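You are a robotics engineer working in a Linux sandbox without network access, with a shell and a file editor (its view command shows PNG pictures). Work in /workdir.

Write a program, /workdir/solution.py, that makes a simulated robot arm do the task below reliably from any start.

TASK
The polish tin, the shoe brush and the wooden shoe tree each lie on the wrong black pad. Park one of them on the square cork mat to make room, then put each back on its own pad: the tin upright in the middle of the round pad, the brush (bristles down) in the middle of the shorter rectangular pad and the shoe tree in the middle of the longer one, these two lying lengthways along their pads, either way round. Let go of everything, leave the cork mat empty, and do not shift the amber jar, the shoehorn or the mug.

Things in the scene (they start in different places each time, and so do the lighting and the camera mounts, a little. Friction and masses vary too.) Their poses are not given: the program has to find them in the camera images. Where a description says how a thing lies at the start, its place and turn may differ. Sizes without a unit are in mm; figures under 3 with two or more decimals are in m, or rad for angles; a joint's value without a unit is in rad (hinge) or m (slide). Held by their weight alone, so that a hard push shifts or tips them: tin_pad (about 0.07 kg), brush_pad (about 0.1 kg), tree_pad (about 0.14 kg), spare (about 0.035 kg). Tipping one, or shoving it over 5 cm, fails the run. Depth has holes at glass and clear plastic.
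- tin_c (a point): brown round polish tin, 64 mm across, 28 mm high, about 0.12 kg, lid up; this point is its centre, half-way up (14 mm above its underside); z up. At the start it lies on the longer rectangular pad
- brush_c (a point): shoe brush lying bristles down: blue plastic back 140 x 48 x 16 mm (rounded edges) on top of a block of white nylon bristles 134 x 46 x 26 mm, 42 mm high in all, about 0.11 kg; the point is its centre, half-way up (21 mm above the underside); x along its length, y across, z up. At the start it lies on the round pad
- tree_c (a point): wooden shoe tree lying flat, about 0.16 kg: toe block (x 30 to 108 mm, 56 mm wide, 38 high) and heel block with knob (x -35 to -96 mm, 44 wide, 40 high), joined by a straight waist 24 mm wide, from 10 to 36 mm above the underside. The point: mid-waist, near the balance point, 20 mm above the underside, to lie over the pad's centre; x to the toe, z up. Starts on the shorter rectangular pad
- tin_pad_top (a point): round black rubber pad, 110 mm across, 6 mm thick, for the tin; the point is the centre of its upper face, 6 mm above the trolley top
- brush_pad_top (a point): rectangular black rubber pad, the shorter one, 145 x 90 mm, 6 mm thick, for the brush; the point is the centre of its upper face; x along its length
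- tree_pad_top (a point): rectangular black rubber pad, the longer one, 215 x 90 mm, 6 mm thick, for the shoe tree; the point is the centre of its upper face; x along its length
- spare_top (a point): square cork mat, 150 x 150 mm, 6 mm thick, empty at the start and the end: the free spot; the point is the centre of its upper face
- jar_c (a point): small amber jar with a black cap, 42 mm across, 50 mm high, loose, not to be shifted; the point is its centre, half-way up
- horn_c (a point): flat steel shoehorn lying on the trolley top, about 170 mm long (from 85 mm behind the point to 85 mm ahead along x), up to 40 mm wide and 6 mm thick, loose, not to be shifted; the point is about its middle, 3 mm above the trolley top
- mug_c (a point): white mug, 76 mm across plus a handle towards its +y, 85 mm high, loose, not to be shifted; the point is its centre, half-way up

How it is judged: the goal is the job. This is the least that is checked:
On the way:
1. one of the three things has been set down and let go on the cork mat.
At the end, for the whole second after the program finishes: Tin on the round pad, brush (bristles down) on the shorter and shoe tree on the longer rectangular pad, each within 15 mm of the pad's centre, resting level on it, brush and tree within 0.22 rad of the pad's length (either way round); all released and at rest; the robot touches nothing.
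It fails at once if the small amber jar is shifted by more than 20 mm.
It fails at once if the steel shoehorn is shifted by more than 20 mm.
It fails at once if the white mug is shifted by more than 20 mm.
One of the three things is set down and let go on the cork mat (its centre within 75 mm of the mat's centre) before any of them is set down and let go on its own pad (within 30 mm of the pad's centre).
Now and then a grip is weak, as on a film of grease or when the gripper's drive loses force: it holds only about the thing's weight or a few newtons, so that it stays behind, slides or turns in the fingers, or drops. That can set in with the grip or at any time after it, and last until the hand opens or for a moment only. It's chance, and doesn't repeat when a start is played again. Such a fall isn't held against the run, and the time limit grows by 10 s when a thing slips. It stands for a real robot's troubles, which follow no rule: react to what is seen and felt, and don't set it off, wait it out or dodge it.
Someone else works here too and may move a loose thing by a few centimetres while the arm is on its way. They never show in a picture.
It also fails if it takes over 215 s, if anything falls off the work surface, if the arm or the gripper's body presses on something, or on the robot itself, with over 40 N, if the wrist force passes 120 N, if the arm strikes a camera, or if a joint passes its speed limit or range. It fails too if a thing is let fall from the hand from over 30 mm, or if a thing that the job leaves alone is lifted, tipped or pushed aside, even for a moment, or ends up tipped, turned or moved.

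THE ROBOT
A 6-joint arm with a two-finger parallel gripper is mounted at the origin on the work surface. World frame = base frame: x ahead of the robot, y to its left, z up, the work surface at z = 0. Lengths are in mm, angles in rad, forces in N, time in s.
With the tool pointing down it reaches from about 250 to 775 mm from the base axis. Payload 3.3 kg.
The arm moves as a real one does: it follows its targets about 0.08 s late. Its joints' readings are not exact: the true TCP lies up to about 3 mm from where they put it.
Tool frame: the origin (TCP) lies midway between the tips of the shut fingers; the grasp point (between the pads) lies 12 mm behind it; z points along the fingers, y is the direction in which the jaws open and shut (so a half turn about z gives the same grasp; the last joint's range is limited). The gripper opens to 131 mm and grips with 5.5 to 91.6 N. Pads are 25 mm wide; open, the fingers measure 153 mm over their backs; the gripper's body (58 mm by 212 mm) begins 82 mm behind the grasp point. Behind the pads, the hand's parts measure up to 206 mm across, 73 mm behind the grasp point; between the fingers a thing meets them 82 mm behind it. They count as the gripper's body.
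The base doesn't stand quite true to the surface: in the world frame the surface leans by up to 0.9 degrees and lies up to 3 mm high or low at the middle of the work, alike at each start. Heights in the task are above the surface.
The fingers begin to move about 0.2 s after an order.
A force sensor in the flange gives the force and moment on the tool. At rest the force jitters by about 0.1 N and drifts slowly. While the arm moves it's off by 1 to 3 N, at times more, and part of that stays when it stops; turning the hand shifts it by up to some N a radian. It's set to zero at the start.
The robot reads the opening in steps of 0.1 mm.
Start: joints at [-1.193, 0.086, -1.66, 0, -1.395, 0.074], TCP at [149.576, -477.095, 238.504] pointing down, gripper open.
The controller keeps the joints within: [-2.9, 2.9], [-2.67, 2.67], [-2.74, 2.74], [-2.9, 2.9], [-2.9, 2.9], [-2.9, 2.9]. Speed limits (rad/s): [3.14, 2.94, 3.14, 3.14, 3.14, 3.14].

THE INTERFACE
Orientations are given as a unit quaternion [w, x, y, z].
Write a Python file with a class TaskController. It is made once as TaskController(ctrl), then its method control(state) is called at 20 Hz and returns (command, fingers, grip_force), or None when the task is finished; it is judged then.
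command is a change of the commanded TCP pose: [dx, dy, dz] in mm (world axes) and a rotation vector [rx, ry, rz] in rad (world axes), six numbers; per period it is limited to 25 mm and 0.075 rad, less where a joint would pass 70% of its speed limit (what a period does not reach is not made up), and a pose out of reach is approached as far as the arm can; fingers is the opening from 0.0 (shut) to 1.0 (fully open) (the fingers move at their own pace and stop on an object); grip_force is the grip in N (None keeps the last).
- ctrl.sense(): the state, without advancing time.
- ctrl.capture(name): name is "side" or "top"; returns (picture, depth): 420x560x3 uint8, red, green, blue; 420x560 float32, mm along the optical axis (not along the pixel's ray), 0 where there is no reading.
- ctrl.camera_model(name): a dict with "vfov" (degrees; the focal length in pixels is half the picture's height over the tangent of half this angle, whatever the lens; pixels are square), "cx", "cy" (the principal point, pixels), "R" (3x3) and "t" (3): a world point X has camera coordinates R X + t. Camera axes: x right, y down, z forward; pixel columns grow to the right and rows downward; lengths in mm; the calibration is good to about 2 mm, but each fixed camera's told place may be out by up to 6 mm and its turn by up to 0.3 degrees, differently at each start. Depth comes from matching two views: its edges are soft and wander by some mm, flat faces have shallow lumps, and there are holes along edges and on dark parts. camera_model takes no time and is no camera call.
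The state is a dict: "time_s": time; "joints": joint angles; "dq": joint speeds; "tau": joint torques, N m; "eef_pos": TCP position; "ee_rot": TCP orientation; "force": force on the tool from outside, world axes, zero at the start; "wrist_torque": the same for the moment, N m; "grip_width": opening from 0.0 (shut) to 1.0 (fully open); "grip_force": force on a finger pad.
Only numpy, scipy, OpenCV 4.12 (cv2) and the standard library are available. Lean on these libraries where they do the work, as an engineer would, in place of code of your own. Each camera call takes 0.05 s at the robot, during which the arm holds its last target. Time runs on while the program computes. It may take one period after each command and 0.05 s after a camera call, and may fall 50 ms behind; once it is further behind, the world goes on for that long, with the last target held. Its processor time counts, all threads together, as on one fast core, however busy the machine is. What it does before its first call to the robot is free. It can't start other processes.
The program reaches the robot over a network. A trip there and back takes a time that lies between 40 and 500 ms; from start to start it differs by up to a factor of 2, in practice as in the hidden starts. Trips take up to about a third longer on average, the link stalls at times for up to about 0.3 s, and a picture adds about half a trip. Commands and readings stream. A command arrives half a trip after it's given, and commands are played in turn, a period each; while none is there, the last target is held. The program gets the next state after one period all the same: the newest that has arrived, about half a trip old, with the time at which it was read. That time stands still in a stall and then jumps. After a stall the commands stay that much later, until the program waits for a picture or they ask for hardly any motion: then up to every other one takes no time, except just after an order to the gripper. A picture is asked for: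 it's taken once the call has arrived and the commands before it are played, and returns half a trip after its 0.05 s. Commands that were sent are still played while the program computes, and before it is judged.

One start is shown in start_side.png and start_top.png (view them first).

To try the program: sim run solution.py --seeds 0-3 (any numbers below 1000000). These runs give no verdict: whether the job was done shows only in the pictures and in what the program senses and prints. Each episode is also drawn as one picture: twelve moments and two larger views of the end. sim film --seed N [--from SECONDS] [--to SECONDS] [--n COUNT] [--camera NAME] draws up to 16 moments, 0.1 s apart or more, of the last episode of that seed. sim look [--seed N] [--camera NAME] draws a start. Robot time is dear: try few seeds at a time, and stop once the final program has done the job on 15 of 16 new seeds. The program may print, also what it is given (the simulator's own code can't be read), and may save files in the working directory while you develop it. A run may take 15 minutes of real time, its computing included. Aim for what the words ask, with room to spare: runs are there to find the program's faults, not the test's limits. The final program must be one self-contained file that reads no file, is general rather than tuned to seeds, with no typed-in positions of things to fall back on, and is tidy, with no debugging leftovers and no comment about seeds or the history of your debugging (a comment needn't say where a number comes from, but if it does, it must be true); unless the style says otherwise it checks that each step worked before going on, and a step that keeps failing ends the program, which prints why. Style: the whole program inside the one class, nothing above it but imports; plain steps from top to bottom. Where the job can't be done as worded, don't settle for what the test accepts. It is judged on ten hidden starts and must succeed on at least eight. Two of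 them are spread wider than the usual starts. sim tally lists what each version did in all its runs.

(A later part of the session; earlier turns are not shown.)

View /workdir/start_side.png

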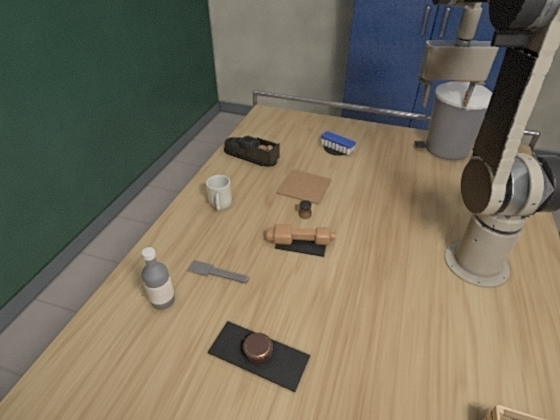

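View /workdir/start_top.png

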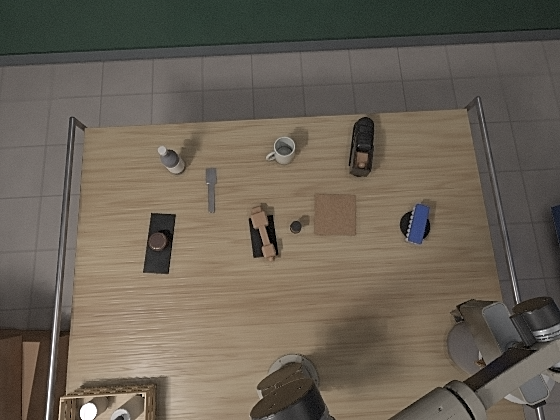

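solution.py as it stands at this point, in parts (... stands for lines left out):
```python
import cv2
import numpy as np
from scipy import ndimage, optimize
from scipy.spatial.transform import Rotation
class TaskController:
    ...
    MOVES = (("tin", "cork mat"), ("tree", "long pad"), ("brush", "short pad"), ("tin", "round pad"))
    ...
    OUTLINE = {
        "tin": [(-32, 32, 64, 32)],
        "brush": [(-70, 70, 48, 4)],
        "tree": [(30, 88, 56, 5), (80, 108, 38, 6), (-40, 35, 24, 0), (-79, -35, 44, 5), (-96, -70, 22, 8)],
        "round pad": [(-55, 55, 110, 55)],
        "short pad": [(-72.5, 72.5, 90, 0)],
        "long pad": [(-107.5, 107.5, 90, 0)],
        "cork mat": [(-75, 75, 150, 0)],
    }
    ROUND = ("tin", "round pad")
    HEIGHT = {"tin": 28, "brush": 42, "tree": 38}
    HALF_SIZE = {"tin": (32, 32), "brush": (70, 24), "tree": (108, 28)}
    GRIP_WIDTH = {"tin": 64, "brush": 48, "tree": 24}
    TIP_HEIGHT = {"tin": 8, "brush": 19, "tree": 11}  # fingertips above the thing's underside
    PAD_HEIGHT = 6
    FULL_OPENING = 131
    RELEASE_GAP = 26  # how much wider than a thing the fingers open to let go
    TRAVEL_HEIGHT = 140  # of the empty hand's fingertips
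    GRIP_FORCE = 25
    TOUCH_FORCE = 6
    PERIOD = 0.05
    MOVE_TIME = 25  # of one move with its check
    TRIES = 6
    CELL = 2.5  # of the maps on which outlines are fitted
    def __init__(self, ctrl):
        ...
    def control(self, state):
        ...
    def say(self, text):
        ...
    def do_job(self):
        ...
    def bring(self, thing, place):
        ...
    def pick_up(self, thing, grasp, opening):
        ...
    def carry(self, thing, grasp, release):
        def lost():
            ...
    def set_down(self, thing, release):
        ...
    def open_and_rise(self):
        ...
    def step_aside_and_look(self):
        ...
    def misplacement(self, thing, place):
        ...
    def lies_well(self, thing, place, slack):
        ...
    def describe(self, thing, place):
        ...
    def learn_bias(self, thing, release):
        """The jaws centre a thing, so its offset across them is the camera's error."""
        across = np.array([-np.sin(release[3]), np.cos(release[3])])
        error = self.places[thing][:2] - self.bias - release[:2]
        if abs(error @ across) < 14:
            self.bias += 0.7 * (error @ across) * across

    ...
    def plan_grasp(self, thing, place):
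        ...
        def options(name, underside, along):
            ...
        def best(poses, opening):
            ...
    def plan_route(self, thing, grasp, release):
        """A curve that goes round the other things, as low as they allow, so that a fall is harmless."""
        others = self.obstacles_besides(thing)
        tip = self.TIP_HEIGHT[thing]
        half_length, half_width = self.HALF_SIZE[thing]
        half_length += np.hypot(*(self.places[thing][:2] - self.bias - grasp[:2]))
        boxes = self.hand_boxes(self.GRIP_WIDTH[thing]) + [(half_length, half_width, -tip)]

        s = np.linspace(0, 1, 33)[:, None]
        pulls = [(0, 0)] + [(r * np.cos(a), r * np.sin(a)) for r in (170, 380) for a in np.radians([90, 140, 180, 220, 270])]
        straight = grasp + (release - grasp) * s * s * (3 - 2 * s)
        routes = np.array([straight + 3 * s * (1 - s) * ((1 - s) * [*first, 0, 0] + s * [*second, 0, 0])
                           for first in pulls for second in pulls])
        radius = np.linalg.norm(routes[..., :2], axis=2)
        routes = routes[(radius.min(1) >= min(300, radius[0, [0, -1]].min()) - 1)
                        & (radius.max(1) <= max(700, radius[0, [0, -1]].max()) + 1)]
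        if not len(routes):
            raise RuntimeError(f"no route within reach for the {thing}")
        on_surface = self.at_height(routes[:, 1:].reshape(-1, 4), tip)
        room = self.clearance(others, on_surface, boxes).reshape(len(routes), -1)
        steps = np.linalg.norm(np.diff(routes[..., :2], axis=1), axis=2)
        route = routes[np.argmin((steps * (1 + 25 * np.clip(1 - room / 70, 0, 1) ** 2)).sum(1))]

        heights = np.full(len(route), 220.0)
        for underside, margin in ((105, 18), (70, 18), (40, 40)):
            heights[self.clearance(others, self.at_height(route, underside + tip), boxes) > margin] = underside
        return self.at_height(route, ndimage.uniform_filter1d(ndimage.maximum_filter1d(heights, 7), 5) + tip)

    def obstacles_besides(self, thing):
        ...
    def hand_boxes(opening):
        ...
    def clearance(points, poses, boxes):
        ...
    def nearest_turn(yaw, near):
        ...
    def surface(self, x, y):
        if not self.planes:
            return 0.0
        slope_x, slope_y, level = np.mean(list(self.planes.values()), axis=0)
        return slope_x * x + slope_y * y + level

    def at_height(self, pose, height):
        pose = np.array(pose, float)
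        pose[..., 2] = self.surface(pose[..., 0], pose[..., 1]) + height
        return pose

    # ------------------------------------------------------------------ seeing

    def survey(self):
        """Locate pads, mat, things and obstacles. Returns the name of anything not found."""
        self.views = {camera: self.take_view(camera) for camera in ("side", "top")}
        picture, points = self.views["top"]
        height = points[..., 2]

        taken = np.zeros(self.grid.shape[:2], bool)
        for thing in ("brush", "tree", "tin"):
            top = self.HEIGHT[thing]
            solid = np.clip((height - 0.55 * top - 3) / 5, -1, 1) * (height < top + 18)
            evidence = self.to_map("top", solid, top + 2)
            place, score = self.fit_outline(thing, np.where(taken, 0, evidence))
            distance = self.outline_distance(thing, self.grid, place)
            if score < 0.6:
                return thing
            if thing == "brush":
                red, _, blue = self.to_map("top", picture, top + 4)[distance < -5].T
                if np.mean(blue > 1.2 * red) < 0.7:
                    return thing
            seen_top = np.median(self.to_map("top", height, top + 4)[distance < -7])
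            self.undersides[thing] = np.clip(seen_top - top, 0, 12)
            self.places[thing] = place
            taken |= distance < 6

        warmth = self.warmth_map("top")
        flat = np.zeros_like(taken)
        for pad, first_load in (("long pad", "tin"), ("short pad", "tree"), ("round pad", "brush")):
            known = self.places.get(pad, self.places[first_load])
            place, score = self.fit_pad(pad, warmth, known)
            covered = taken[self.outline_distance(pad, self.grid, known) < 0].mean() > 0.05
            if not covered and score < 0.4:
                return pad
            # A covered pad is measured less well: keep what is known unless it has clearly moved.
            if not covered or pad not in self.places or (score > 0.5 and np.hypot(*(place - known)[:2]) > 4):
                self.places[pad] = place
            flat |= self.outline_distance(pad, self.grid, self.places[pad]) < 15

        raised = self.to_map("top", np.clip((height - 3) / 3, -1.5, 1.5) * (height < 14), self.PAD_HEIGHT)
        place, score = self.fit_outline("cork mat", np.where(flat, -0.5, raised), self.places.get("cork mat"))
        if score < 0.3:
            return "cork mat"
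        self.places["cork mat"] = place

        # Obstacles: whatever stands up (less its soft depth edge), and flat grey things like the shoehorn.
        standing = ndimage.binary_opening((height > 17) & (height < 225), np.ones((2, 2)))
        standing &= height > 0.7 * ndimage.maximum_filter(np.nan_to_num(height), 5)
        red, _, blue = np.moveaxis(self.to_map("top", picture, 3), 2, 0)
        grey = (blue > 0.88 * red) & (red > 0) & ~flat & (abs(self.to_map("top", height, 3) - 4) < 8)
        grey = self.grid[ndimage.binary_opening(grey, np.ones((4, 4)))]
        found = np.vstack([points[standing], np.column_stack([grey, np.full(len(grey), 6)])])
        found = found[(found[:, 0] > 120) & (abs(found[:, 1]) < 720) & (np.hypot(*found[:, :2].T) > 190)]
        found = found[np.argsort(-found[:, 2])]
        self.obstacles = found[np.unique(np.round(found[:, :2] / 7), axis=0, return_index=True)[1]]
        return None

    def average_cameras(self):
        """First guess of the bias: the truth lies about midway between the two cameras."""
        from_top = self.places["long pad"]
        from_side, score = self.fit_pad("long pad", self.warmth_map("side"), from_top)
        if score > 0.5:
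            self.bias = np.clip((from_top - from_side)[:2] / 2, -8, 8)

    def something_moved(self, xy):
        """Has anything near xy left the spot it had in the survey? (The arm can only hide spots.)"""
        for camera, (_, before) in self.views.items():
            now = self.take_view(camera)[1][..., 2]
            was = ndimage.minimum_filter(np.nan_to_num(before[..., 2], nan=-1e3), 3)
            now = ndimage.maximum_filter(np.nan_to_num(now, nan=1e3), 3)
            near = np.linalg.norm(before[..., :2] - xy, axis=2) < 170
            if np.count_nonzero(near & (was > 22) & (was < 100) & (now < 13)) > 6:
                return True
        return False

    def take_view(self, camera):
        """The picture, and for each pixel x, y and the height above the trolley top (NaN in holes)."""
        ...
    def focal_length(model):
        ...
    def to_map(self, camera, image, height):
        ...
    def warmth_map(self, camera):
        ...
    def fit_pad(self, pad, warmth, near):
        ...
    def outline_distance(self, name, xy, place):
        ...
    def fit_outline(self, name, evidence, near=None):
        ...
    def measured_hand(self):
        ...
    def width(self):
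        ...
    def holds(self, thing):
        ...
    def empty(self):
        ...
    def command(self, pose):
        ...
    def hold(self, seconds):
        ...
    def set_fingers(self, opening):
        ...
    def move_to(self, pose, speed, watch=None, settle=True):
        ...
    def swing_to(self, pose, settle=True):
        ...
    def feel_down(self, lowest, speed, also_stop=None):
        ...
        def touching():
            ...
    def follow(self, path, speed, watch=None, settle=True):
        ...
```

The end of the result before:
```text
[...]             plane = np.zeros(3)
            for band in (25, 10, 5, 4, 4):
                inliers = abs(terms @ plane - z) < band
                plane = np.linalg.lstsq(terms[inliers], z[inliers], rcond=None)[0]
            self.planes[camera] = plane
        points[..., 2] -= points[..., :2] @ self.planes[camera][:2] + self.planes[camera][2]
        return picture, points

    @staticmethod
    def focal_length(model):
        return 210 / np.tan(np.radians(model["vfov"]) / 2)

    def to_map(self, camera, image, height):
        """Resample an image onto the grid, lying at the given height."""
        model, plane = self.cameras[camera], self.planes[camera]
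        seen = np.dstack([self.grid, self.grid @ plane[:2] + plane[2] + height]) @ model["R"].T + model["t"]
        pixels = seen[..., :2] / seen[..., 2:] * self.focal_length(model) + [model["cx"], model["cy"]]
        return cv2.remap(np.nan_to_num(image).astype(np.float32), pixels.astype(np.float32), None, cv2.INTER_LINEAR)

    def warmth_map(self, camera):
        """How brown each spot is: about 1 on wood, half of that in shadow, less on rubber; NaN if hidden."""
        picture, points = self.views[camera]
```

```bash
cd /workdir; python3 - <<'E'
s=open('solution.py').read()
def R(a,b):
    global s
    assert s.count(a)==1,a
    s=s.replace(a,b)
R('''            was = ndimage.minimum_filter(np.nan_to_num(before[..., 2], nan=-1e3), 3)
            now = ndimage.maximum_filter(np.nan_to_num(now, nan=1e3), 3)
            near = np.linalg.norm(before[..., :2] - xy, axis=2) < 170
            if np.count_nonzero(near & (was > 22) & (was < 100) & (now < 13)) > 6:
''','''            near = np.linalg.norm(before[..., :2] - xy, axis=2) < 170
            vacated = near & (before[..., 2] > 22) & (before[..., 2] < 100) & (now < 13)
            if np.count_nonzero(ndimage.binary_opening(vacated, np.ones((2, 2)))) > 6:
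''')
R('''        if not self.planes:
            return 0.0
''','')
R('abs(error @ across) < 14','abs(error @ across) < 20')
R('''        pulls = [(0, 0)] + [(r * np.cos(a), r * np.sin(a)) for r in (170, 380) for a in np.radians([90, 140, 180, 220, 270])]
''','''        directions = np.radians([0, 90, 140, 180, 220, 270])
        pulls = [(0, 0)] + [(r * np.cos(a), r * np.sin(a)) for r in (170, 380) for a in directions]
''')
R('''        s = np.linspace(0, 1, 33)[:, None]
''','''        # Candidates: Bezier curves, each end pulled out in one of several directions.
        s = np.linspace(0, 1, 33)[:, None]
''')
R('''        on_surface = self''','''
        on_surface = self''')
R('"""A curve that goes round the other things, as low as they allow, so that a fall is harmless."""','"""A curve that goes round the other things, as low as they allow, so that any fall is short."""')
a=s.index('    def survey(self)'); b=s.index('    def average_cameras')
s=s[:a]+'''    def survey(self):
        """Locate things, pads, mat and obstacles. Returns the name of anything not found."""
        self.views = {camera: self.take_view(camera) for camera in ("side", "top")}
        picture, points = self.views["top"]
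        return (self.find_things(picture, points[..., 2]) or self.find_pads()
                or self.find_mat(points[..., 2]) or self.find_obstacles(picture, points))

    def find_things(self, picture, height):
        found = []
        for thing in ("brush", "tree", "tin"):
            top = self.HEIGHT[thing]
            solid = np.clip((height - 0.55 * top - 3) / 5, -1, 1) * (height < top + 18)
            evidence = self.to_map("top", solid, top + 2)
            place, score = self.fit_outline(thing, np.where(self.area_of(found, 6), 0, evidence))
            if score < 0.6:
                return thing
            self.places[thing] = place
            middle = self.area_of([thing], -6)
            if thing == "brush":
                red, _, blue = self.to_map("top", picture, top + 2)[middle].T
                if np.mean(blue > 1.2 * red) < 0.7:
                    return thing
            self.undersides[thing] = np.clip(np.median(self.to_map("top", height, top + 2)[middle]) - top, 0, 12)
            found.append(thing)
        return None

    def find_pads(self):
        warmth = self.warmth_map("top")
        under_things = self.area_of(self.HEIGHT, 6)
        for pad, first_load in self.FIRST_LOAD.items():
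            known = self.places.get(pad, self.places[first_load])
            place, score = self.fit_pad(pad, warmth, known)
            covered = under_things[self.outline_distance(pad, self.grid, known) < 0].mean() > 0.05
            if not covered and score < 0.4:
                return pad
            # A covered pad is measured less well: keep what is known unless it has clearly moved.
            if not covered or pad not in self.places or (score > 0.5 and np.hypot(*(place - known)[:2]) > 4):
                self.places[pad] = place
        return None

    def find_mat(self, height):
        raised = self.to_map("top", np.clip((height - 3) / 3, -1.5, 1.5) * (height < 14), self.PAD_HEIGHT)
        raised[self.area_of(self.FIRST_LOAD, 15)] = -0.5
        place, score = self.fit_outline("cork mat", raised, self.places.get("cork mat"))
        if score < 0.3:
            return "cork mat"
        self.places["cork mat"] = place
        return None

    def find_obstacles(self, picture, points):
        """Whatever stands up (less its soft depth edge), and flat grey things like the shoehorn."""
        height = points[..., 2]
        standing = ndimage.binary_opening((height > 17) & (height < 225), np.ones((2, 2)))
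        standing &= height > 0.7 * ndimage.maximum_filter(np.nan_to_num(height), 5)
        red, _, blue = np.moveaxis(self.to_map("top", picture, 3), 2, 0)
        grey = (blue > 0.88 * red) & (abs(self.to_map("top", height, 3) - 4) < 8) & ~self.area_of(self.FIRST_LOAD, 15)
        grey = self.grid[ndimage.binary_opening(grey, np.ones((4, 4)))]
        found = np.vstack([points[standing], np.column_stack([grey, np.full(len(grey), 6)])])
        found = found[(found[:, 0] > 120) & (abs(found[:, 1]) < 720) & (np.hypot(*found[:, :2].T) > 190)]
        found = found[np.argsort(-found[:, 2])]
        self.obstacles = found[np.unique(np.round(found[:, :2] / 7), axis=0, return_index=True)[1]]

    def area_of(self, names, margin):
        """The cells of the grid that the named outlines cover."""
        area = np.zeros(self.grid.shape[:2], bool)
        for name in names:
            area |= self.outline_distance(name, self.grid, self.places[name]) < margin
        return area

'''+s[b:]
R('''    ROUND = (''','''    FIRST_LOAD = {"long pad": "tin", "short pad": "tree", "round pad": "brush"}  # on each pad at the start
    ROUND = (''')
open('solution.py','w').write(s)
E
OMP_NUM_THREADS=1 python3 off.py | grep -E 'data/|rep' | cut -c1-130; awk 'length>120' solution.py; sed -n '/def fit_pad/,$p' solution.py; sim run solution.py --seeds 100-105
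```

```text
data/g12477.pk None 1.78 [0.91 0.9  0.91 0.88 0.8  0.74 0.85 0.88] [-1.6  -4.21] [5.71 4.78 7.33] 1505
   rep [False, False, False] [0.42 0.36 0.65 0.   0.   0.   1.  ]
data/g13864.pk None 1.32 [0.91 0.88 0.9  0.88 0.81 0.76 0.78 0.87] [ 0.1  -5.46] [5.36 5.39 6.63] 964
   rep [False, False, False] [0.6  0.56 1.11 0.   0.   0.   1.88]
data/g17024.pk None 1.68 [0.9  0.89 0.9  0.88 0.8  0.71 0.83 0.87] [ 0.81 -4.37] [5.56 5.1  7.53] 1038
   rep [False, False, False] [0.78 0.43 0.51 0.   0.   0.   0.91]
data/g17895.pk None 2.09 [0.91 0.89 0.9  0.88 0.81 0.72 0.83 0.86] [ 3.15 -0.93] [6.18 5.02 6.26] 1024
   rep [False, False, False] [0.74 0.68 1.11 0.   0.   0.   0.84]
data/g23250.pk None 1.97 [0.9  0.89 0.91 0.88 0.81 0.75 0.7  0.88] [3.87 0.21] [5.62 5.59 5.87] 1106
   rep [False, False, False] [1.04 0.43 0.82 0.   0.   0.   0.35]
data/g25842.pk None 2.03 [0.91 0.89 0.9  0.88 0.81 0.75 0.8  0.87] [-3.4  -1.79] [5.4  4.46 7.25] 984
   rep [False, False, False] [0.64 0.83 0.54 0.   0.   0.   1.11]
data/g32195.pk None 2.09 [0.9  0.9  0.89 0.88 0.81 0.74 0.79 0.88] [-1.19 -4.6 ] [5.52 6.3  7.23] 1002
   rep [False, False, False] [0.33 0.54 1.25 0.   0.   0.   0.4 ]
data/g37742.pk None 2.04 [0.89 0.9  0.91 0.88 0.79 0.75 0.86 0.88] [ 2.92 -2.05] [6.59 4.7  6.57] 1009
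   rep [False, False, False] [0.23 1.15 0.84 0.   0.   0.   0.9 ]
data/g41806.pk None 2.02 [0.9  0.89 0.91 0.88 0.79 0.75 0.83 0.86] [-1.55  3.39] [5.44 4.58 5.13] 1457
   rep [False, False, False] [0.53 0.77 0.81 0.   0.   0.   0.83]
data/g51590.pk None 2.06 [0.9  0.9  0.89 0.88 0.8  0.75 0.82 0.88] [-0.81 -1.27] [5.37 4.84 6.96] 1063
   rep [False, False, False] [0.66 0.76 1.34 0.   0.   0.   1.57]
data/g52397.pk None 2.09 [0.9  0.89 0.9  0.88 0.8  0.76 0.84 0.85] [ 1.7  -0.29] [6.21 5.39 6.58] 1515
   rep [False, False, False] [0.42 0.87 0.97 0.   0.   0.   1.07]
data/g62393.pk None 2.11 [0.91 0.88 0.89 0.88 0.81 0.77 0.86 0.84] [-1.19 -4.53] [5.57 5.31 4.93] 1036
   rep [False, False, False] [0.78 0.72 1.25 0.   0.   0.   0.91]
data/g65459.pk None 2.14 [0.9  0.87 0.88 0.88 0.8  0.77 0.86 0.86] [-0.54 -2.5 ] [6.19 4.25 7.65] 1025
   rep [False, False, False] [0.27 0.5  0.69 0.   0.   0.   1.93]
data/g6810.pk None 2.15 [0.91 0.9  0.9  0.88 0.8  0.73 0.84 0.88] [-5.96 -1.62] [5.82 3.61 6.62] 985
   rep [False, False, False] [1.86 0.69 1.06 0.   0.   0.   1.22]
    def fit_pad(self, pad, warmth, near):
        """Fit a black pad, allowing for the sheen on its rubber."""
        around = np.linalg.norm(self.grid - near[:2], axis=2) < 70
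        limit = np.clip(np.percentile(np.nan_to_num(warmth[around], nan=1), 8) + 0.22, 0.42, 0.7)
        return self.fit_outline(pad, np.nan_to_num(np.clip((limit - warmth) / 0.1, -1, 1)), near)

    def outline_distance(self, name, xy, place):
        """Signed distance from points to an outline lying at a place; negative inside."""
        cos, sin = np.cos(place[2]), np.sin(place[2])
        dx, dy = xy[..., 0] - place[0], xy[..., 1] - place[1]
        along, across = dx * cos + dy * sin, abs(dy * cos - dx * sin)
        distance = np.inf
        for start, end, width, radius in self.OUTLINE[name]:
            u = abs(along - (start + end) / 2) - (end - start) / 2 + radius
            v = across - width / 2 + radius
            box = np.hypot(np.maximum(u, 0), np.maximum(v, 0)) + np.minimum(np.maximum(u, v), 0) - radius
            distance = np.minimum(distance, box)
        return distance

    def fit_outline(self, name, evidence, near=None):
        """The place where an outline best fits a map of evidence (1 inside, -1 outside), and a score up to 1."""
        grid = self.grid[::2, ::2]
        coarse = cv2.GaussianBlur(evidence.astype(np.float32), (3, 3), 0)[::2, ::2]
        allowed = True if near is None else np.linalg.norm(grid - near[:2], axis=2) < 100
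        patch = (np.moveaxis(np.indices((53, 53)), 0, 2) - 26) * 2 * self.CELL
        yaws = [0.0] if name in self.ROUND else np.radians(np.arange(0, 360 if name == "tree" else 180, 7.5))
        best = -np.inf
        for yaw in yaws:
            distance = self.outline_distance(name, patch, (0, 0, yaw))
            inside, rim = distance < 0, (distance > 0) & (distance < 15)
            match = np.where(allowed, cv2.filter2D(coarse, -1, inside / inside.sum() - rim / rim.sum()), -np.inf)
            if match.max() > best:
                best, start = match.max(), np.array([*grid.reshape(-1, 2)[match.argmax()], yaw])

        window = self.outline_distance(name, self.grid, start) < 25
        xy, values = self.grid[window], evidence[window]
        place = optimize.minimize(lambda pose: values @ np.tanh(self.outline_distance(name, xy, pose) / 3), start,
                                  method="Nelder-Mead", bounds=start[:, None] + np.outer([12, 12, 0.2], [-1, 1]),
                                  options={"initial_simplex": start + np.eye(4, 3) * [3, 3, 0.05],
                                           "xatol": 0.02, "fatol": 0.05}).x
        distance = self.outline_distance(name, xy, place)
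        inside, rim = values[distance < -2], values[(distance > 4) & (distance < 15)]
        return place, min(inside.sum() / (abs(inside).sum() + 0.1 * inside.size),
                          -rim.sum() / (abs(rim).sum() + 0.1 * rim.size))

    # ------------------------------------------------------------------ moving and feeling

    def measured_hand(self):
        tool_x = Rotation.from_quat(self.state["ee_rot"], scalar_first=True).apply([1, 0, 0])
        return np.array([*self.state["eef_pos"], np.arctan2(tool_x[1], tool_x[0])])

    def width(self):
        return self.state["grip_width"] * self.FULL_OPENING

    def holds(self, thing):
        return abs(self.width() - self.GRIP_WIDTH[thing]) < 6

    def empty(self):
        return self.width() < 12

    def command(self, pose):
        step = pose - self.hand
        self.hand = np.array(pose)
        return [*step[:3], 0.0, 0.0, step[3]], self.opening / self.FULL_OPENING, self.GRIP_FORCE

    def hold(self, seconds):
        for _ in range(round(seconds / self.PERIOD)):
            yield self.command(self.hand)

    def set_fingers(self, opening):
        """Order an opening and wait until the fingers have got there or have stopped on something."""
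        self.opening = min(opening, self.FULL_OPENING)
        first = last = self.width()
        since = self.state["time_s"]
        for _ in range(round(4 / self.PERIOD)):
            yield self.command(self.hand)
            if abs(self.width() - last) > 0.3:
                last, since = self.width(), self.state["time_s"]
            if abs(last - self.opening) < 1.5 or (abs(last - first) > 2 and self.state["time_s"] - since > 0.3):
                return
        raise RuntimeError("the fingers do not move")

    def move_to(self, pose, speed, watch=None, settle=True):
        return (yield from self.follow([pose], speed, watch, settle))

    def swing_to(self, pose, settle=True):
        """Move round the base rather than straight past it."""
        ends = np.array([self.hand, pose])
        radius = np.linspace(*np.hypot(ends[:, 0], ends[:, 1]), 30)
        heading = np.linspace(*np.arctan2(ends[:, 1], ends[:, 0]), 30)
        path = np.linspace(*ends, 30)
        path[:, 0], path[:, 1] = radius * np.cos(heading), radius * np.sin(heading)
        yield from self.follow(path, 360, settle=settle)

    def feel_down(self, lowest, speed, also_stop=None):
        """Go straight down until the hand is pushed back (returns True) or has reached the lowest z."""
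        rest = self.state["force"][2]

        def touching():
            return self.state["force"][2] - rest > self.TOUCH_FORCE or (also_stop and also_stop())

        if not (yield from self.move_to([*self.hand[:2], lowest, self.hand[3]], speed, touching)):
            yield from self.hold(0.2)
            if not touching():
                return False
        # Commands run ahead of the readings: take back what was sent too much.
        yield self.command(np.array([*self.hand[:2], self.state["eef_pos"][2], self.hand[3]]))
        yield from self.hold(0.3)
        return True

    def follow(self, path, speed, watch=None, settle=True):
        """Follow poses with soft starts and stops. If the watch fires, stop there and return True."""
        path = np.vstack([self.hand, path])
        length = np.r_[0, np.cumsum(np.linalg.norm(np.diff(path, axis=0) * [1, 1, 1, 300], axis=1))]
        ramp = np.hanning(3 + round(speed / 35))
        pace = np.convolve(np.ones(1 + int(length[-1] / (speed * self.PERIOD))), ramp)[1:-1]
        poses = np.column_stack([np.interp(np.cumsum(pace) / pace.sum() * length[-1], length, axis) for axis in path.T])
        for pose in poses:
            yield self.command(pose)
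            if watch and watch():
                return True
        if not settle:
            return False
        for tolerance in np.geomspace(1.3, 6, round(3 / self.PERIOD)):  # friction can hold the arm a little short
            if np.linalg.norm((self.measured_hand() - self.hand) * [1, 1, 1, 100]) < tolerance:
                return False
            yield self.command(self.hand)
            if watch and watch():
                return True
        raise RuntimeError(f"the hand does not reach {self.hand[:3].round()}")
seed 100: ran (117.82 s, 2.49 s of it while the program computed)
  peaks (forces smoothed over 0.04 s; joint_speed as a share of its limit): {'wrist_N': 41.35, 'joint_speed': 0.3}
  printed:
    [ 29.8 s] tin 5.4 mm, 0.00 rad off the cork mat
    [ 53.6 s] tree 1.7 mm, 0.01 rad off the long pad
    [ 63.6 s] bad grasp of the brush: 48 mm wide, 6 N
    [ 69.1 s] brush 459.1 mm, 0.48 rad off the short pad
    [ 94.1 s] brush 3.1 mm, 0.01 rad off the short pad
    [116.2 s] tin 2.5 mm, 0.00 rad off the round pad
    [116.2 s] done: tree 1.6 mm, 0.00 rad off the long pad; brush 3.0 mm, 0.00 rad off the short pad; tin 2.5 mm, 0.00 rad off the round pad
seed 101: ran (118.26 s, 2.4 s of it while the program computed)
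  peaks (forces smoothed over 0.04 s; joint_speed as a share of its limit): {'wrist_N': 52.8, 'joint_speed': 0.29}
  printed:
    [ 26.7 s] tin 2.2 mm, 0.00 rad off the cork mat
    [ 54.6 s] tree 3.4 mm, 0.02 rad off the long pad
    [ 76.9 s] brush 3.5 mm, 0.03 rad off the short pad
    [ 86.9 s] bad grasp of the tin: 63 mm wide, 4 N
    [ 93.3 s] tin 306.8 mm, 0.00 rad off the round pad
    [116.6 s] tin 0.2 mm, 0.00 rad off the round pad
    [116.6 s] done: tree 3.5 mm, 0.02 rad off the long pad; brush 3.6 mm, 0.03 rad off the short pad; tin 0.2 mm, 0.00 rad off the round pad
seed 102: ran (96.58 s, 2.37 s of it while the program computed)
  peaks (forces smoothed over 0.04 s; joint_speed as a share of its limit): {'wrist_N': 44.01, 'joint_speed': 0.31}; upsets: ['spare was moved 26 mm at 14.1 s']
  printed:
    [ 24.9 s] tin 23.3 mm, 0.00 rad off the cork mat
    [ 49.3 s] tree 5.4 mm, 0.02 rad off the long pad
    [ 72.7 s] brush 4.4 mm, 0.01 rad off the short pad
    [ 95.1 s] tin 3.0 mm, 0.00 rad off the round pad
    [ 95.1 s] done: tree 5.6 mm, 0.02 rad off the long pad; brush 4.8 mm, 0.00 rad off the short pad; tin 3.0 mm, 0.00 rad off the round pad
seed 103: ran (100.12 s, 2.03 s of it while the program computed)
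  peaks (forces smoothed over 0.04 s; joint_speed as a share of its limit): {'wrist_N': 47.13, 'joint_speed': 0.29}; upsets: ['spare was moved 18 mm at 16.2 s']
  printed:
    [ 27.4 s] tin 32.1 mm, 0.00 rad off the cork mat
    [ 51.7 s] tree 3.8 mm, 0.03 rad off the long pad
    [ 75.3 s] brush 0.5 mm, 0.01 rad off the short pad
    [ 98.5 s] tin 1.7 mm, 0.00 rad off the round pad
    [ 98.5 s] done: tree 3.4 mm, 0.03 rad off the long pad; brush 0.2 mm, 0.01 rad off the short pad; tin 1.7 mm, 0.00 rad off the round pad
seed 104: ran (101.44 s, 2.05 s of it while the program computed)
  peaks (forces smoothed over 0.04 s; joint_speed as a share of its limit): {'wrist_N': 49.96, 'joint_speed': 0.31}
  printed:
    [ 24.4 s] tin 7.3 mm, 0.00 rad off the cork mat
    [ 51.6 s] tree 0.1 mm, 0.03 rad off the long pad
    [ 74.0 s] brush 0.3 mm, 0.02 rad off the short pad
    [ 99.9 s] tin 4.6 mm, 0.00 rad off the round pad
    [ 99.9 s] done: tree 0.8 mm, 0.02 rad off the long pad; brush 0.8 mm, 0.02 rad off the short pad; tin 4.6 mm, 0.00 rad off the round pad
seed 105: ran (110.63 s, 2.62 s of it while the program computed)
  peaks (forces smoothed over 0.04 s; joint_speed as a share of its limit): {'wrist_N': 49.76, 'joint_speed': 0.29}; upsets: ['spare was moved 29 mm at 28.5 s']
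  printed:
    [ 10.9 s] bad grasp of the tin: 63 mm wide, 7 N
    [ 15.9 s] tin 613.7 mm, 0.00 rad off the cork mat
    [ 39.3 s] tin 22.3 mm, 0.00 rad off the cork mat
    [ 62.3 s] tree 1.3 mm, 0.01 rad off the long pad
    [ 86.7 s] brush 1.1 mm, 0.00 rad off the short pad
    [109.1 s] tin 1.3 mm, 0.00 rad off the round pad
    [109.1 s] done: tree 1.0 mm, 0.01 rad off the long pad; brush 0.8 mm, 0.02 rad off the short pad; tin 1.3 mm, 0.00 rad off the round pad
seed 100 drawn, picture: /workdir/pics/film_39_100.png
seed 101 drawn, picture: /workdir/pics/film_39_101.png
seed 102 drawn, picture: /workdir/pics/film_39_102.png
seed 103 drawn, picture: /workdir/pics/film_39_103.png
seed 104 drawn, picture: /workdir/pics/film_39_104.png
seed 105 drawn, picture: /workdir/pics/film_39_105.png
6 run
```

```bash
cd /workdir; sim run solution.py --seeds 106-110
```

```bash
cd /workdir; sim run solution.py --seeds 111-115
```

```text
seed 106: ran (105.65 s, 2.85 s of it while the program computed)
  peaks (forces smoothed over 0.04 s; joint_speed as a share of its limit): {'wrist_N': 50.31, 'joint_speed': 0.29}
  printed:
    [ 26.8 s] tin 2.3 mm, 0.00 rad off the cork mat
    [ 52.1 s] tree 2.7 mm, 0.01 rad off the long pad
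    [ 78.0 s] brush 1.5 mm, 0.02 rad off the short pad
    [104.0 s] tin 3.5 mm, 0.00 rad off the round pad
    [104.0 s] done: tree 1.2 mm, 0.00 rad off the long pad; brush 1.5 mm, 0.00 rad off the short pad; tin 3.5 mm, 0.00 rad off the round pad
seed 107: ran (98.31 s, 1.97 s of it while the program computed)
  peaks (forces smoothed over 0.04 s; joint_speed as a share of its limit): {'wrist_N': 47.85, 'joint_speed': 0.31}
  printed:
    [ 28.0 s] tin 4.4 mm, 0.00 rad off the cork mat
    [ 51.1 s] tree 4.4 mm, 0.01 rad off the long pad
    [ 75.0 s] brush 2.3 mm, 0.02 rad off the short pad
    [ 96.7 s] tin 1.3 mm, 0.00 rad off the round pad
    [ 96.7 s] done: tree 4.6 mm, 0.01 rad off the long pad; brush 1.8 mm, 0.02 rad off the short pad; tin 1.3 mm, 0.00 rad off the round pad
seed 108: ran (95.02 s, 2.53 s of it while the program computed)
  peaks (forces smoothed over 0.04 s; joint_speed as a share of its limit): {'wrist_N': 44.44, 'joint_speed': 0.32}; upsets: ['spare was moved 27 mm at 5.8 s']
  printed:
    [ 23.4 s] tin 29.0 mm, 0.00 rad off the cork mat
    [ 48.0 s] tree 2.5 mm, 0.00 rad off the long pad
    [ 69.8 s] brush 0.6 mm, 0.00 rad off the short pad
    [ 93.5 s] tin 3.3 mm, 0.00 rad off the round pad
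    [ 93.5 s] done: tree 1.5 mm, 0.01 rad off the long pad; brush 0.9 mm, 0.00 rad off the short pad; tin 3.3 mm, 0.00 rad off the round pad
seed 109: ran (104.42 s, 2.17 s of it while the program computed)
  peaks (forces smoothed over 0.04 s; joint_speed as a share of its limit): {'wrist_N': 47.86, 'joint_speed': 0.25}
  printed:
    [ 27.3 s] tin 2.4 mm, 0.00 rad off the cork mat
    [ 52.6 s] tree 1.8 mm, 0.00 rad off the long pad
    [ 78.0 s] brush 2.0 mm, 0.00 rad off the short pad
    [102.8 s] tin 1.0 mm, 0.00 rad off the round pad
    [102.8 s] done: tree 2.0 mm, 0.01 rad off the long pad; brush 1.1 mm, 0.00 rad off the short pad; tin 1.0 mm, 0.00 rad off the round pad
seed 110: ran (93.92 s, 2.45 s of it while the program computed)
  peaks (forces smoothed over 0.04 s; joint_speed as a share of its limit): {'wrist_N': 51.32, 'joint_speed': 0.32}
  printed:
    [ 26.5 s] tin 4.5 mm, 0.00 rad off the cork mat
    [ 47.4 s] tree 1.5 mm, 0.00 rad off the long pad
    [ 71.0 s] brush 0.6 mm, 0.02 rad off the short pad
    [ 92.3 s] tin 0.9 mm, 0.00 rad off the round pad
    [ 92.3 s] done: tree 1.7 mm, 0.00 rad off the long pad; brush 0.5 mm, 0.03 rad off the short pad; tin 0.9 mm, 0.00 rad off the round pad
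seed 106 drawn, picture: /workdir/pics/film_44_106.png
seed 107 drawn, picture: /workdir/pics/film_44_107.png
seed 108 drawn, picture: /workdir/pics/film_44_108.png
seed 109 drawn, picture: /workdir/pics/film_44_109.png
seed 110 drawn, picture: /workdir/pics/film_44_110.png
5 run
```

```text
seed 111: ran (100.67 s, 2.61 s of it while the program computed)
  peaks (forces smoothed over 0.04 s; joint_speed as a share of its limit): {'wrist_N': 54.93, 'joint_speed': 0.29}
  printed:
    [ 24.7 s] tin 1.9 mm, 0.00 rad off the cork mat
    [ 50.9 s] tree 1.3 mm, 0.01 rad off the long pad
    [ 76.4 s] brush 1.3 mm, 0.02 rad off the short pad
    [ 99.1 s] tin 1.6 mm, 0.00 rad off the round pad
    [ 99.1 s] done: tree 0.6 mm, 0.01 rad off the long pad; brush 0.4 mm, 0.03 rad off the short pad; tin 1.6 mm, 0.00 rad off the round pad
seed 112: ran (110.29 s, 2.56 s of it while the program computed)
  peaks (forces smoothed over 0.04 s; joint_speed as a share of its limit): {'wrist_N': 49.08, 'joint_speed': 0.29}
  printed:
    [ 31.8 s] tin 3.9 mm, 0.00 rad off the cork mat
    [ 58.2 s] tree 2.1 mm, 0.01 rad off the long pad
    [ 82.8 s] brush 2.1 mm, 0.00 rad off the short pad
    [108.6 s] tin 1.6 mm, 0.00 rad off the round pad
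    [108.6 s] done: tree 1.8 mm, 0.00 rad off the long pad; brush 2.2 mm, 0.02 rad off the short pad; tin 1.6 mm, 0.00 rad off the round pad
seed 113: ran (103.28 s, 2.53 s of it while the program computed)
  peaks (forces smoothed over 0.04 s; joint_speed as a share of its limit): {'wrist_N': 50.19, 'joint_speed': 0.28}
  printed:
    [ 27.8 s] tin 5.7 mm, 0.00 rad off the cork mat
    [ 50.5 s] tree 3.0 mm, 0.00 rad off the long pad
    [ 74.6 s] brush 1.6 mm, 0.00 rad off the short pad
    [101.7 s] tin 1.1 mm, 0.00 rad off the round pad
    [101.7 s] done: tree 2.9 mm, 0.00 rad off the long pad; brush 1.4 mm, 0.02 rad off the short pad; tin 1.1 mm, 0.00 rad off the round pad
seed 114: ran (100.92 s, 2.89 s of it while the program computed)
  peaks (forces smoothed over 0.04 s; joint_speed as a share of its limit): {'wrist_N': 54.95, 'joint_speed': 0.33}
  printed:
    [ 25.4 s] tin 2.9 mm, 0.00 rad off the cork mat
    [ 50.5 s] tree 3.2 mm, 0.00 rad off the long pad
    [ 73.2 s] brush 1.3 mm, 0.02 rad off the short pad
    [ 99.3 s] tin 3.1 mm, 0.00 rad off the round pad
    [ 99.3 s] done: tree 4.3 mm, 0.01 rad off the long pad; brush 1.5 mm, 0.01 rad off the short pad; tin 3.1 mm, 0.00 rad off the round pad
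seed 115: ran (96.77 s, 3.14 s of it while the program computed)
  peaks (forces smoothed over 0.04 s; joint_speed as a share of its limit): {'wrist_N': 46.86, 'joint_speed': 0.32}
  printed:
    [ 25.3 s] tin 3.1 mm, 0.00 rad off the cork mat
    [ 51.6 s] tree 1.8 mm, 0.01 rad off the long pad
    [ 73.6 s] brush 2.1 mm, 0.00 rad off the short pad
    [ 95.2 s] tin 1.1 mm, 0.00 rad off the round pad
    [ 95.2 s] done: tree 2.1 mm, 0.01 rad off the long pad; brush 2.2 mm, 0.02 rad off the short pad; tin 1.1 mm, 0.00 rad off the round pad
seed 111 drawn, picture: /workdir/pics/film_49_111.png
seed 112 drawn, picture: /workdir/pics/film_49_112.png
seed 113 drawn, picture: /workdir/pics/film_49_113.png
seed 114 drawn, picture: /workdir/pics/film_49_114.png
seed 115 drawn, picture: /workdir/pics/film_49_115.png
5 run
```

```bash
cd /workdir; python3 - <<'E'
import cv2,glob,numpy as np
T=[];D=[]
for s in range(100,116):
    im=cv2.imread(glob.glob(f'pics/film_*_{s}.png')[0])
    t=im[675+120:675+340,80:540].copy(); cv2.putText(t,str(s),(2,14),0,.5,(0,255,255)); T.append(t)
    a=im[0:225,0:300].astype(int); b=im[450:675,900:1200].astype(int)
    D.append(cv2.resize(np.clip(abs(a-b)*3,0,255).astype('u1')[50:215,20:250],(460,330)))
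cv2.imwrite('m.png',np.vstack([np.hstack(T[i:i+4]) for i in range(0,16,4)]))
cv2.imwrite('m2.png',np.vstack([np.hstack(D[i:i+4]) for i in range(0,16,4)]))
E
sim tally; rm -f dev*.py inj*.py
```

View /workdir/m.png

View /workdir/m2.png

```text
version 1, grab.py: 2 runs, on seeds 0-1; peak wrist force 0 N, highest fall 0 mm, largest shift of a thing to be left alone 0 mm
version 2, grab.py: 12 runs, on seeds 2-13; peak wrist force 0 N, highest fall 0 mm, largest shift of a thing to be left alone 0 mm
version 3, dev.py: 2 runs, on seeds 0-1; peak wrist force 39 N, highest fall 0 mm, largest shift of a thing to be left alone 0 mm
version 4, dev.py: 6 runs, on seeds 2-7; peak wrist force 54 N, highest fall 0 mm, largest shift of a thing to be left alone 0 mm
version 5, dev.py: 8 runs, on seeds 4-5,8-13; peak wrist force 54 N, highest fall 0 mm, largest shift of a thing to be left alone 0 mm
version 6, dev1.py: 2 runs, on seeds 2,7; peak wrist force 49 N, highest fall 25 mm, largest shift of a thing to be left alone 0 mm
version 7, dev2.py: 1 runs, on seeds 4; peak wrist force 52 N, highest fall 0 mm, largest shift of a thing to be left alone 0 mm
version 8, solution.py as it stands: 16 runs, on seeds 100-115; peak wrist force 55 N, highest fall 0 mm, largest shift of a thing to be left alone 0 mm
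```

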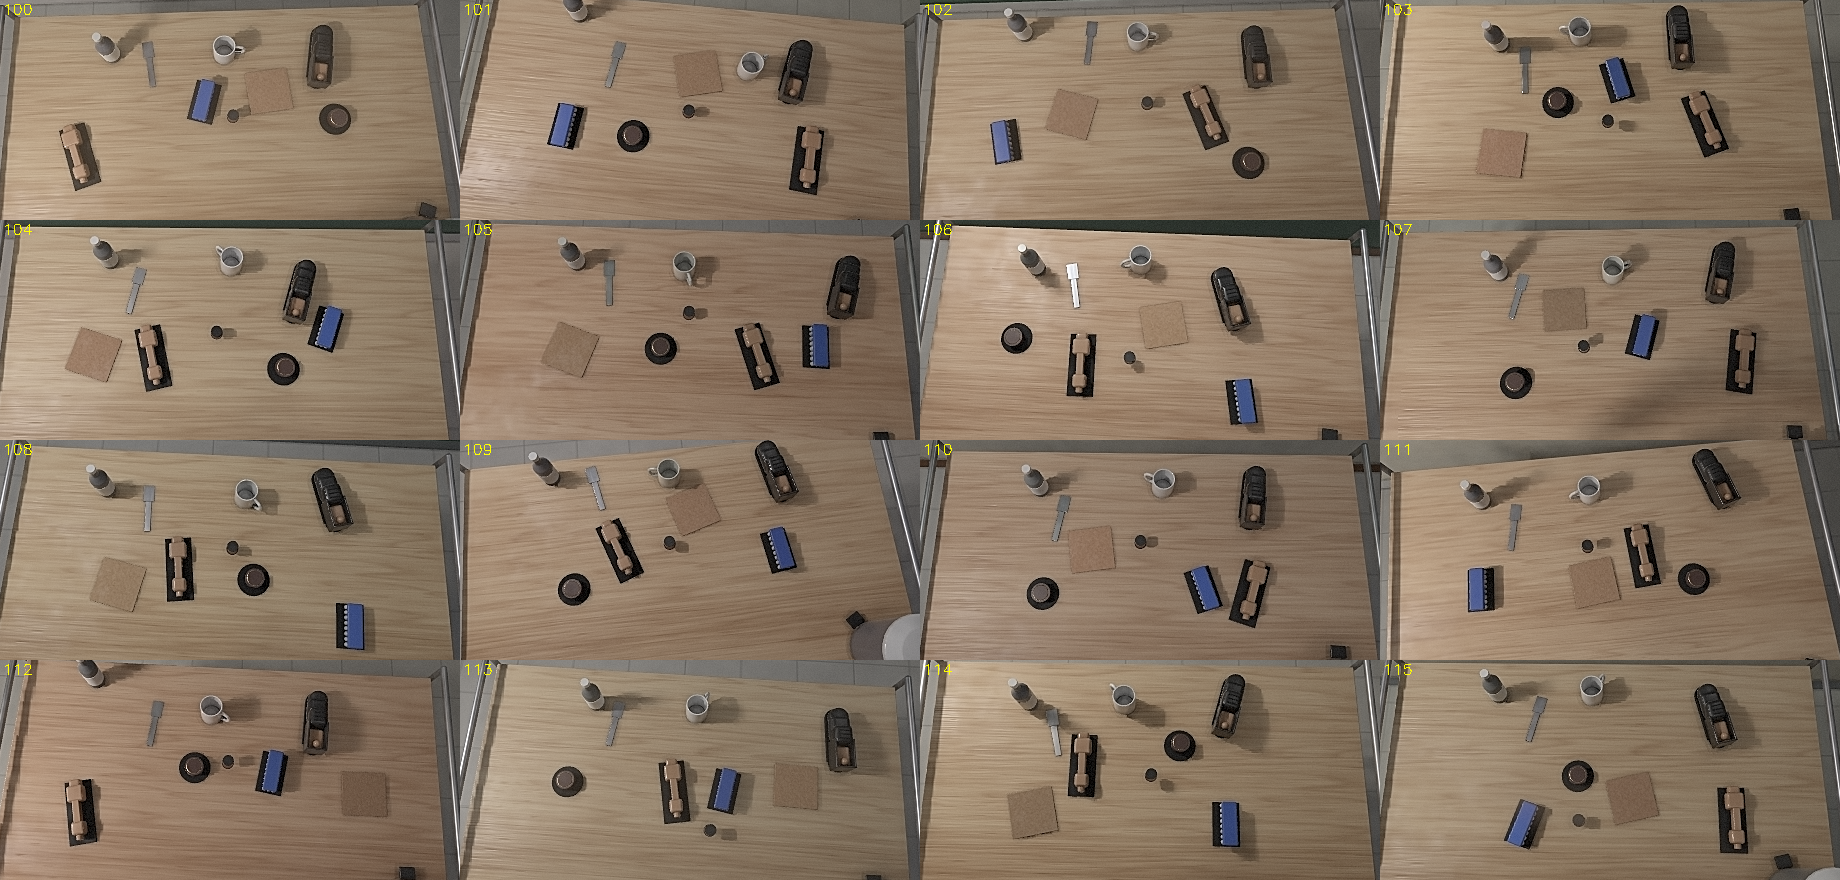

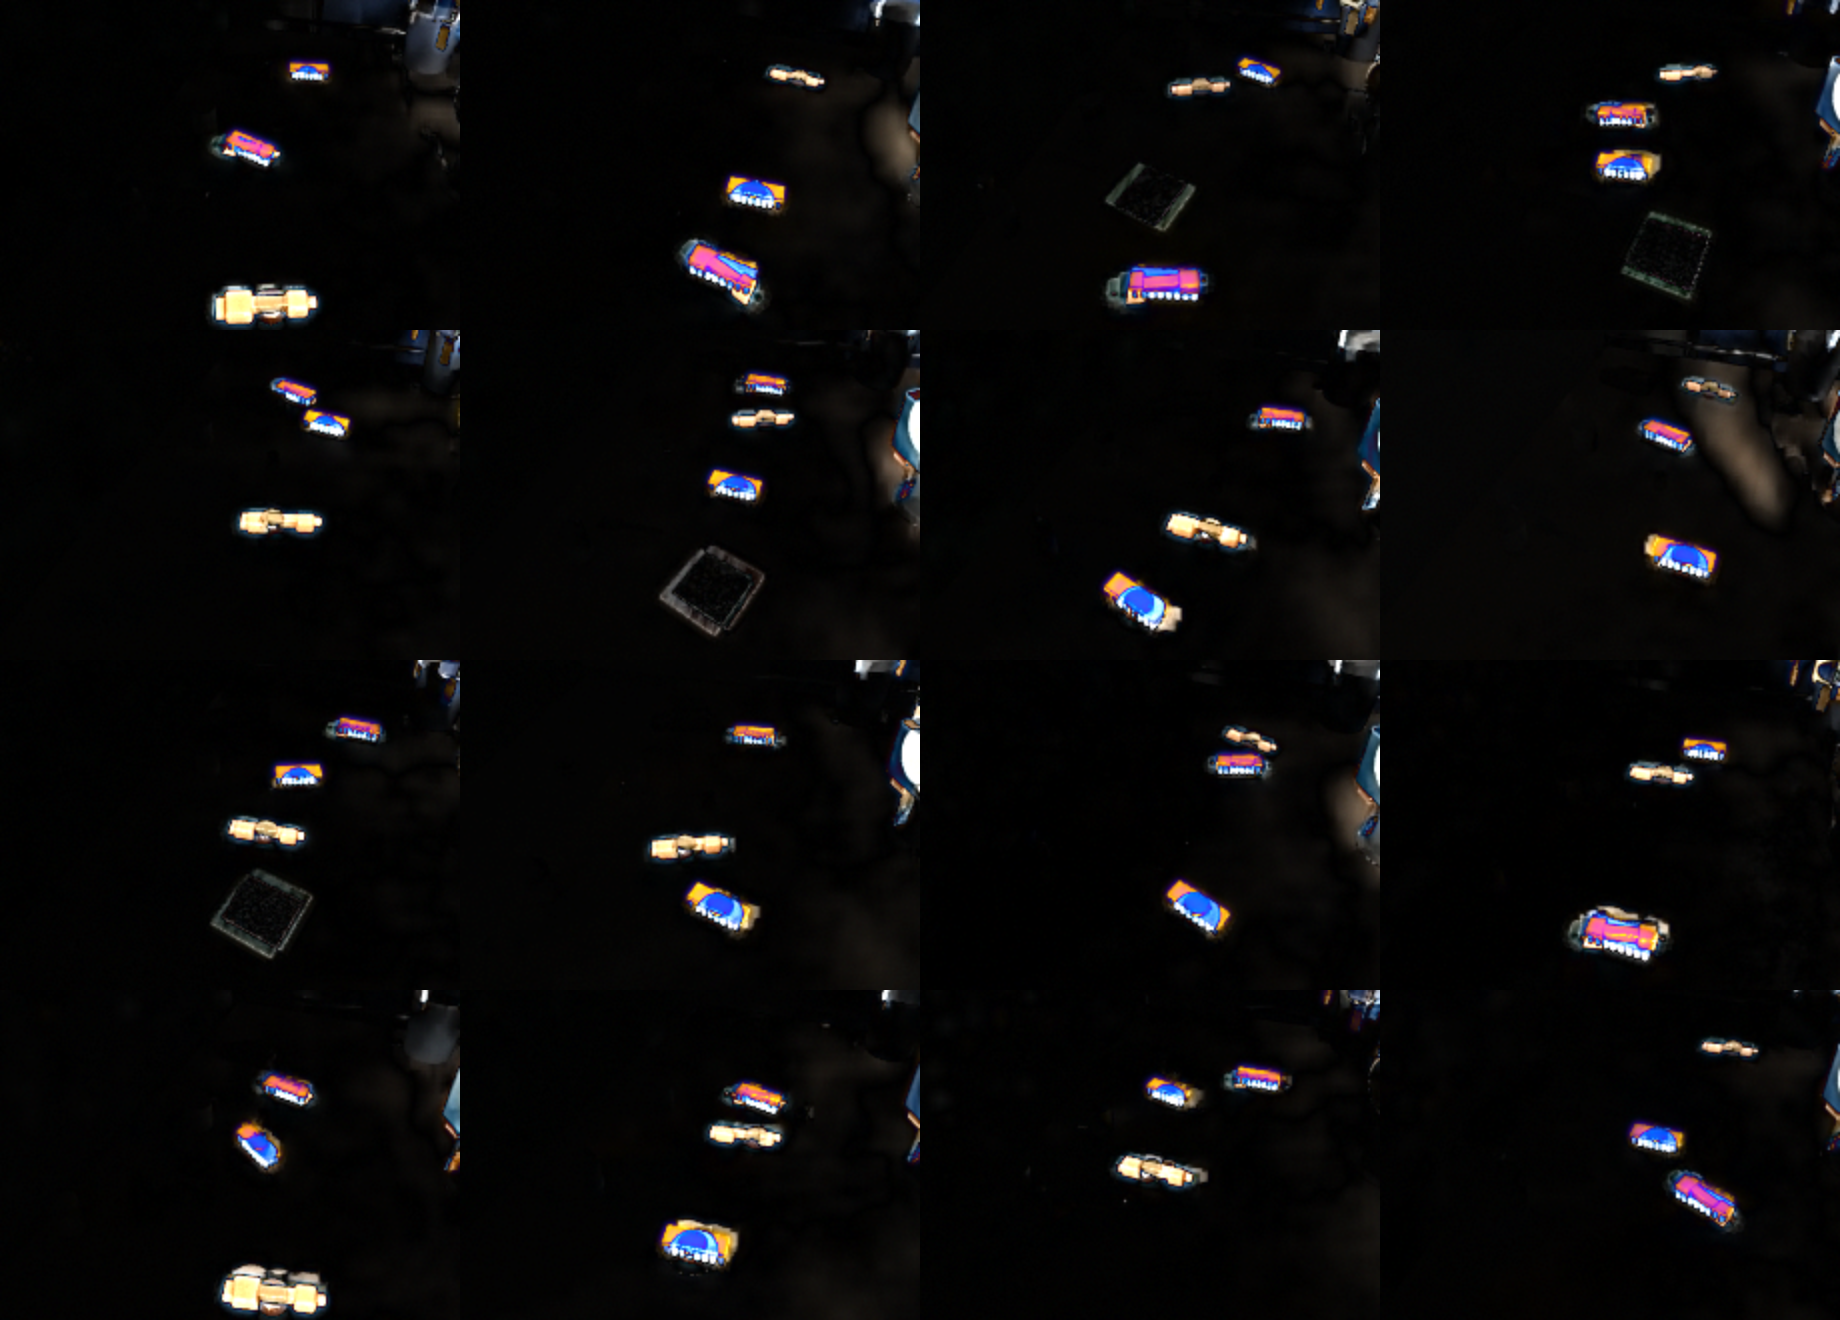

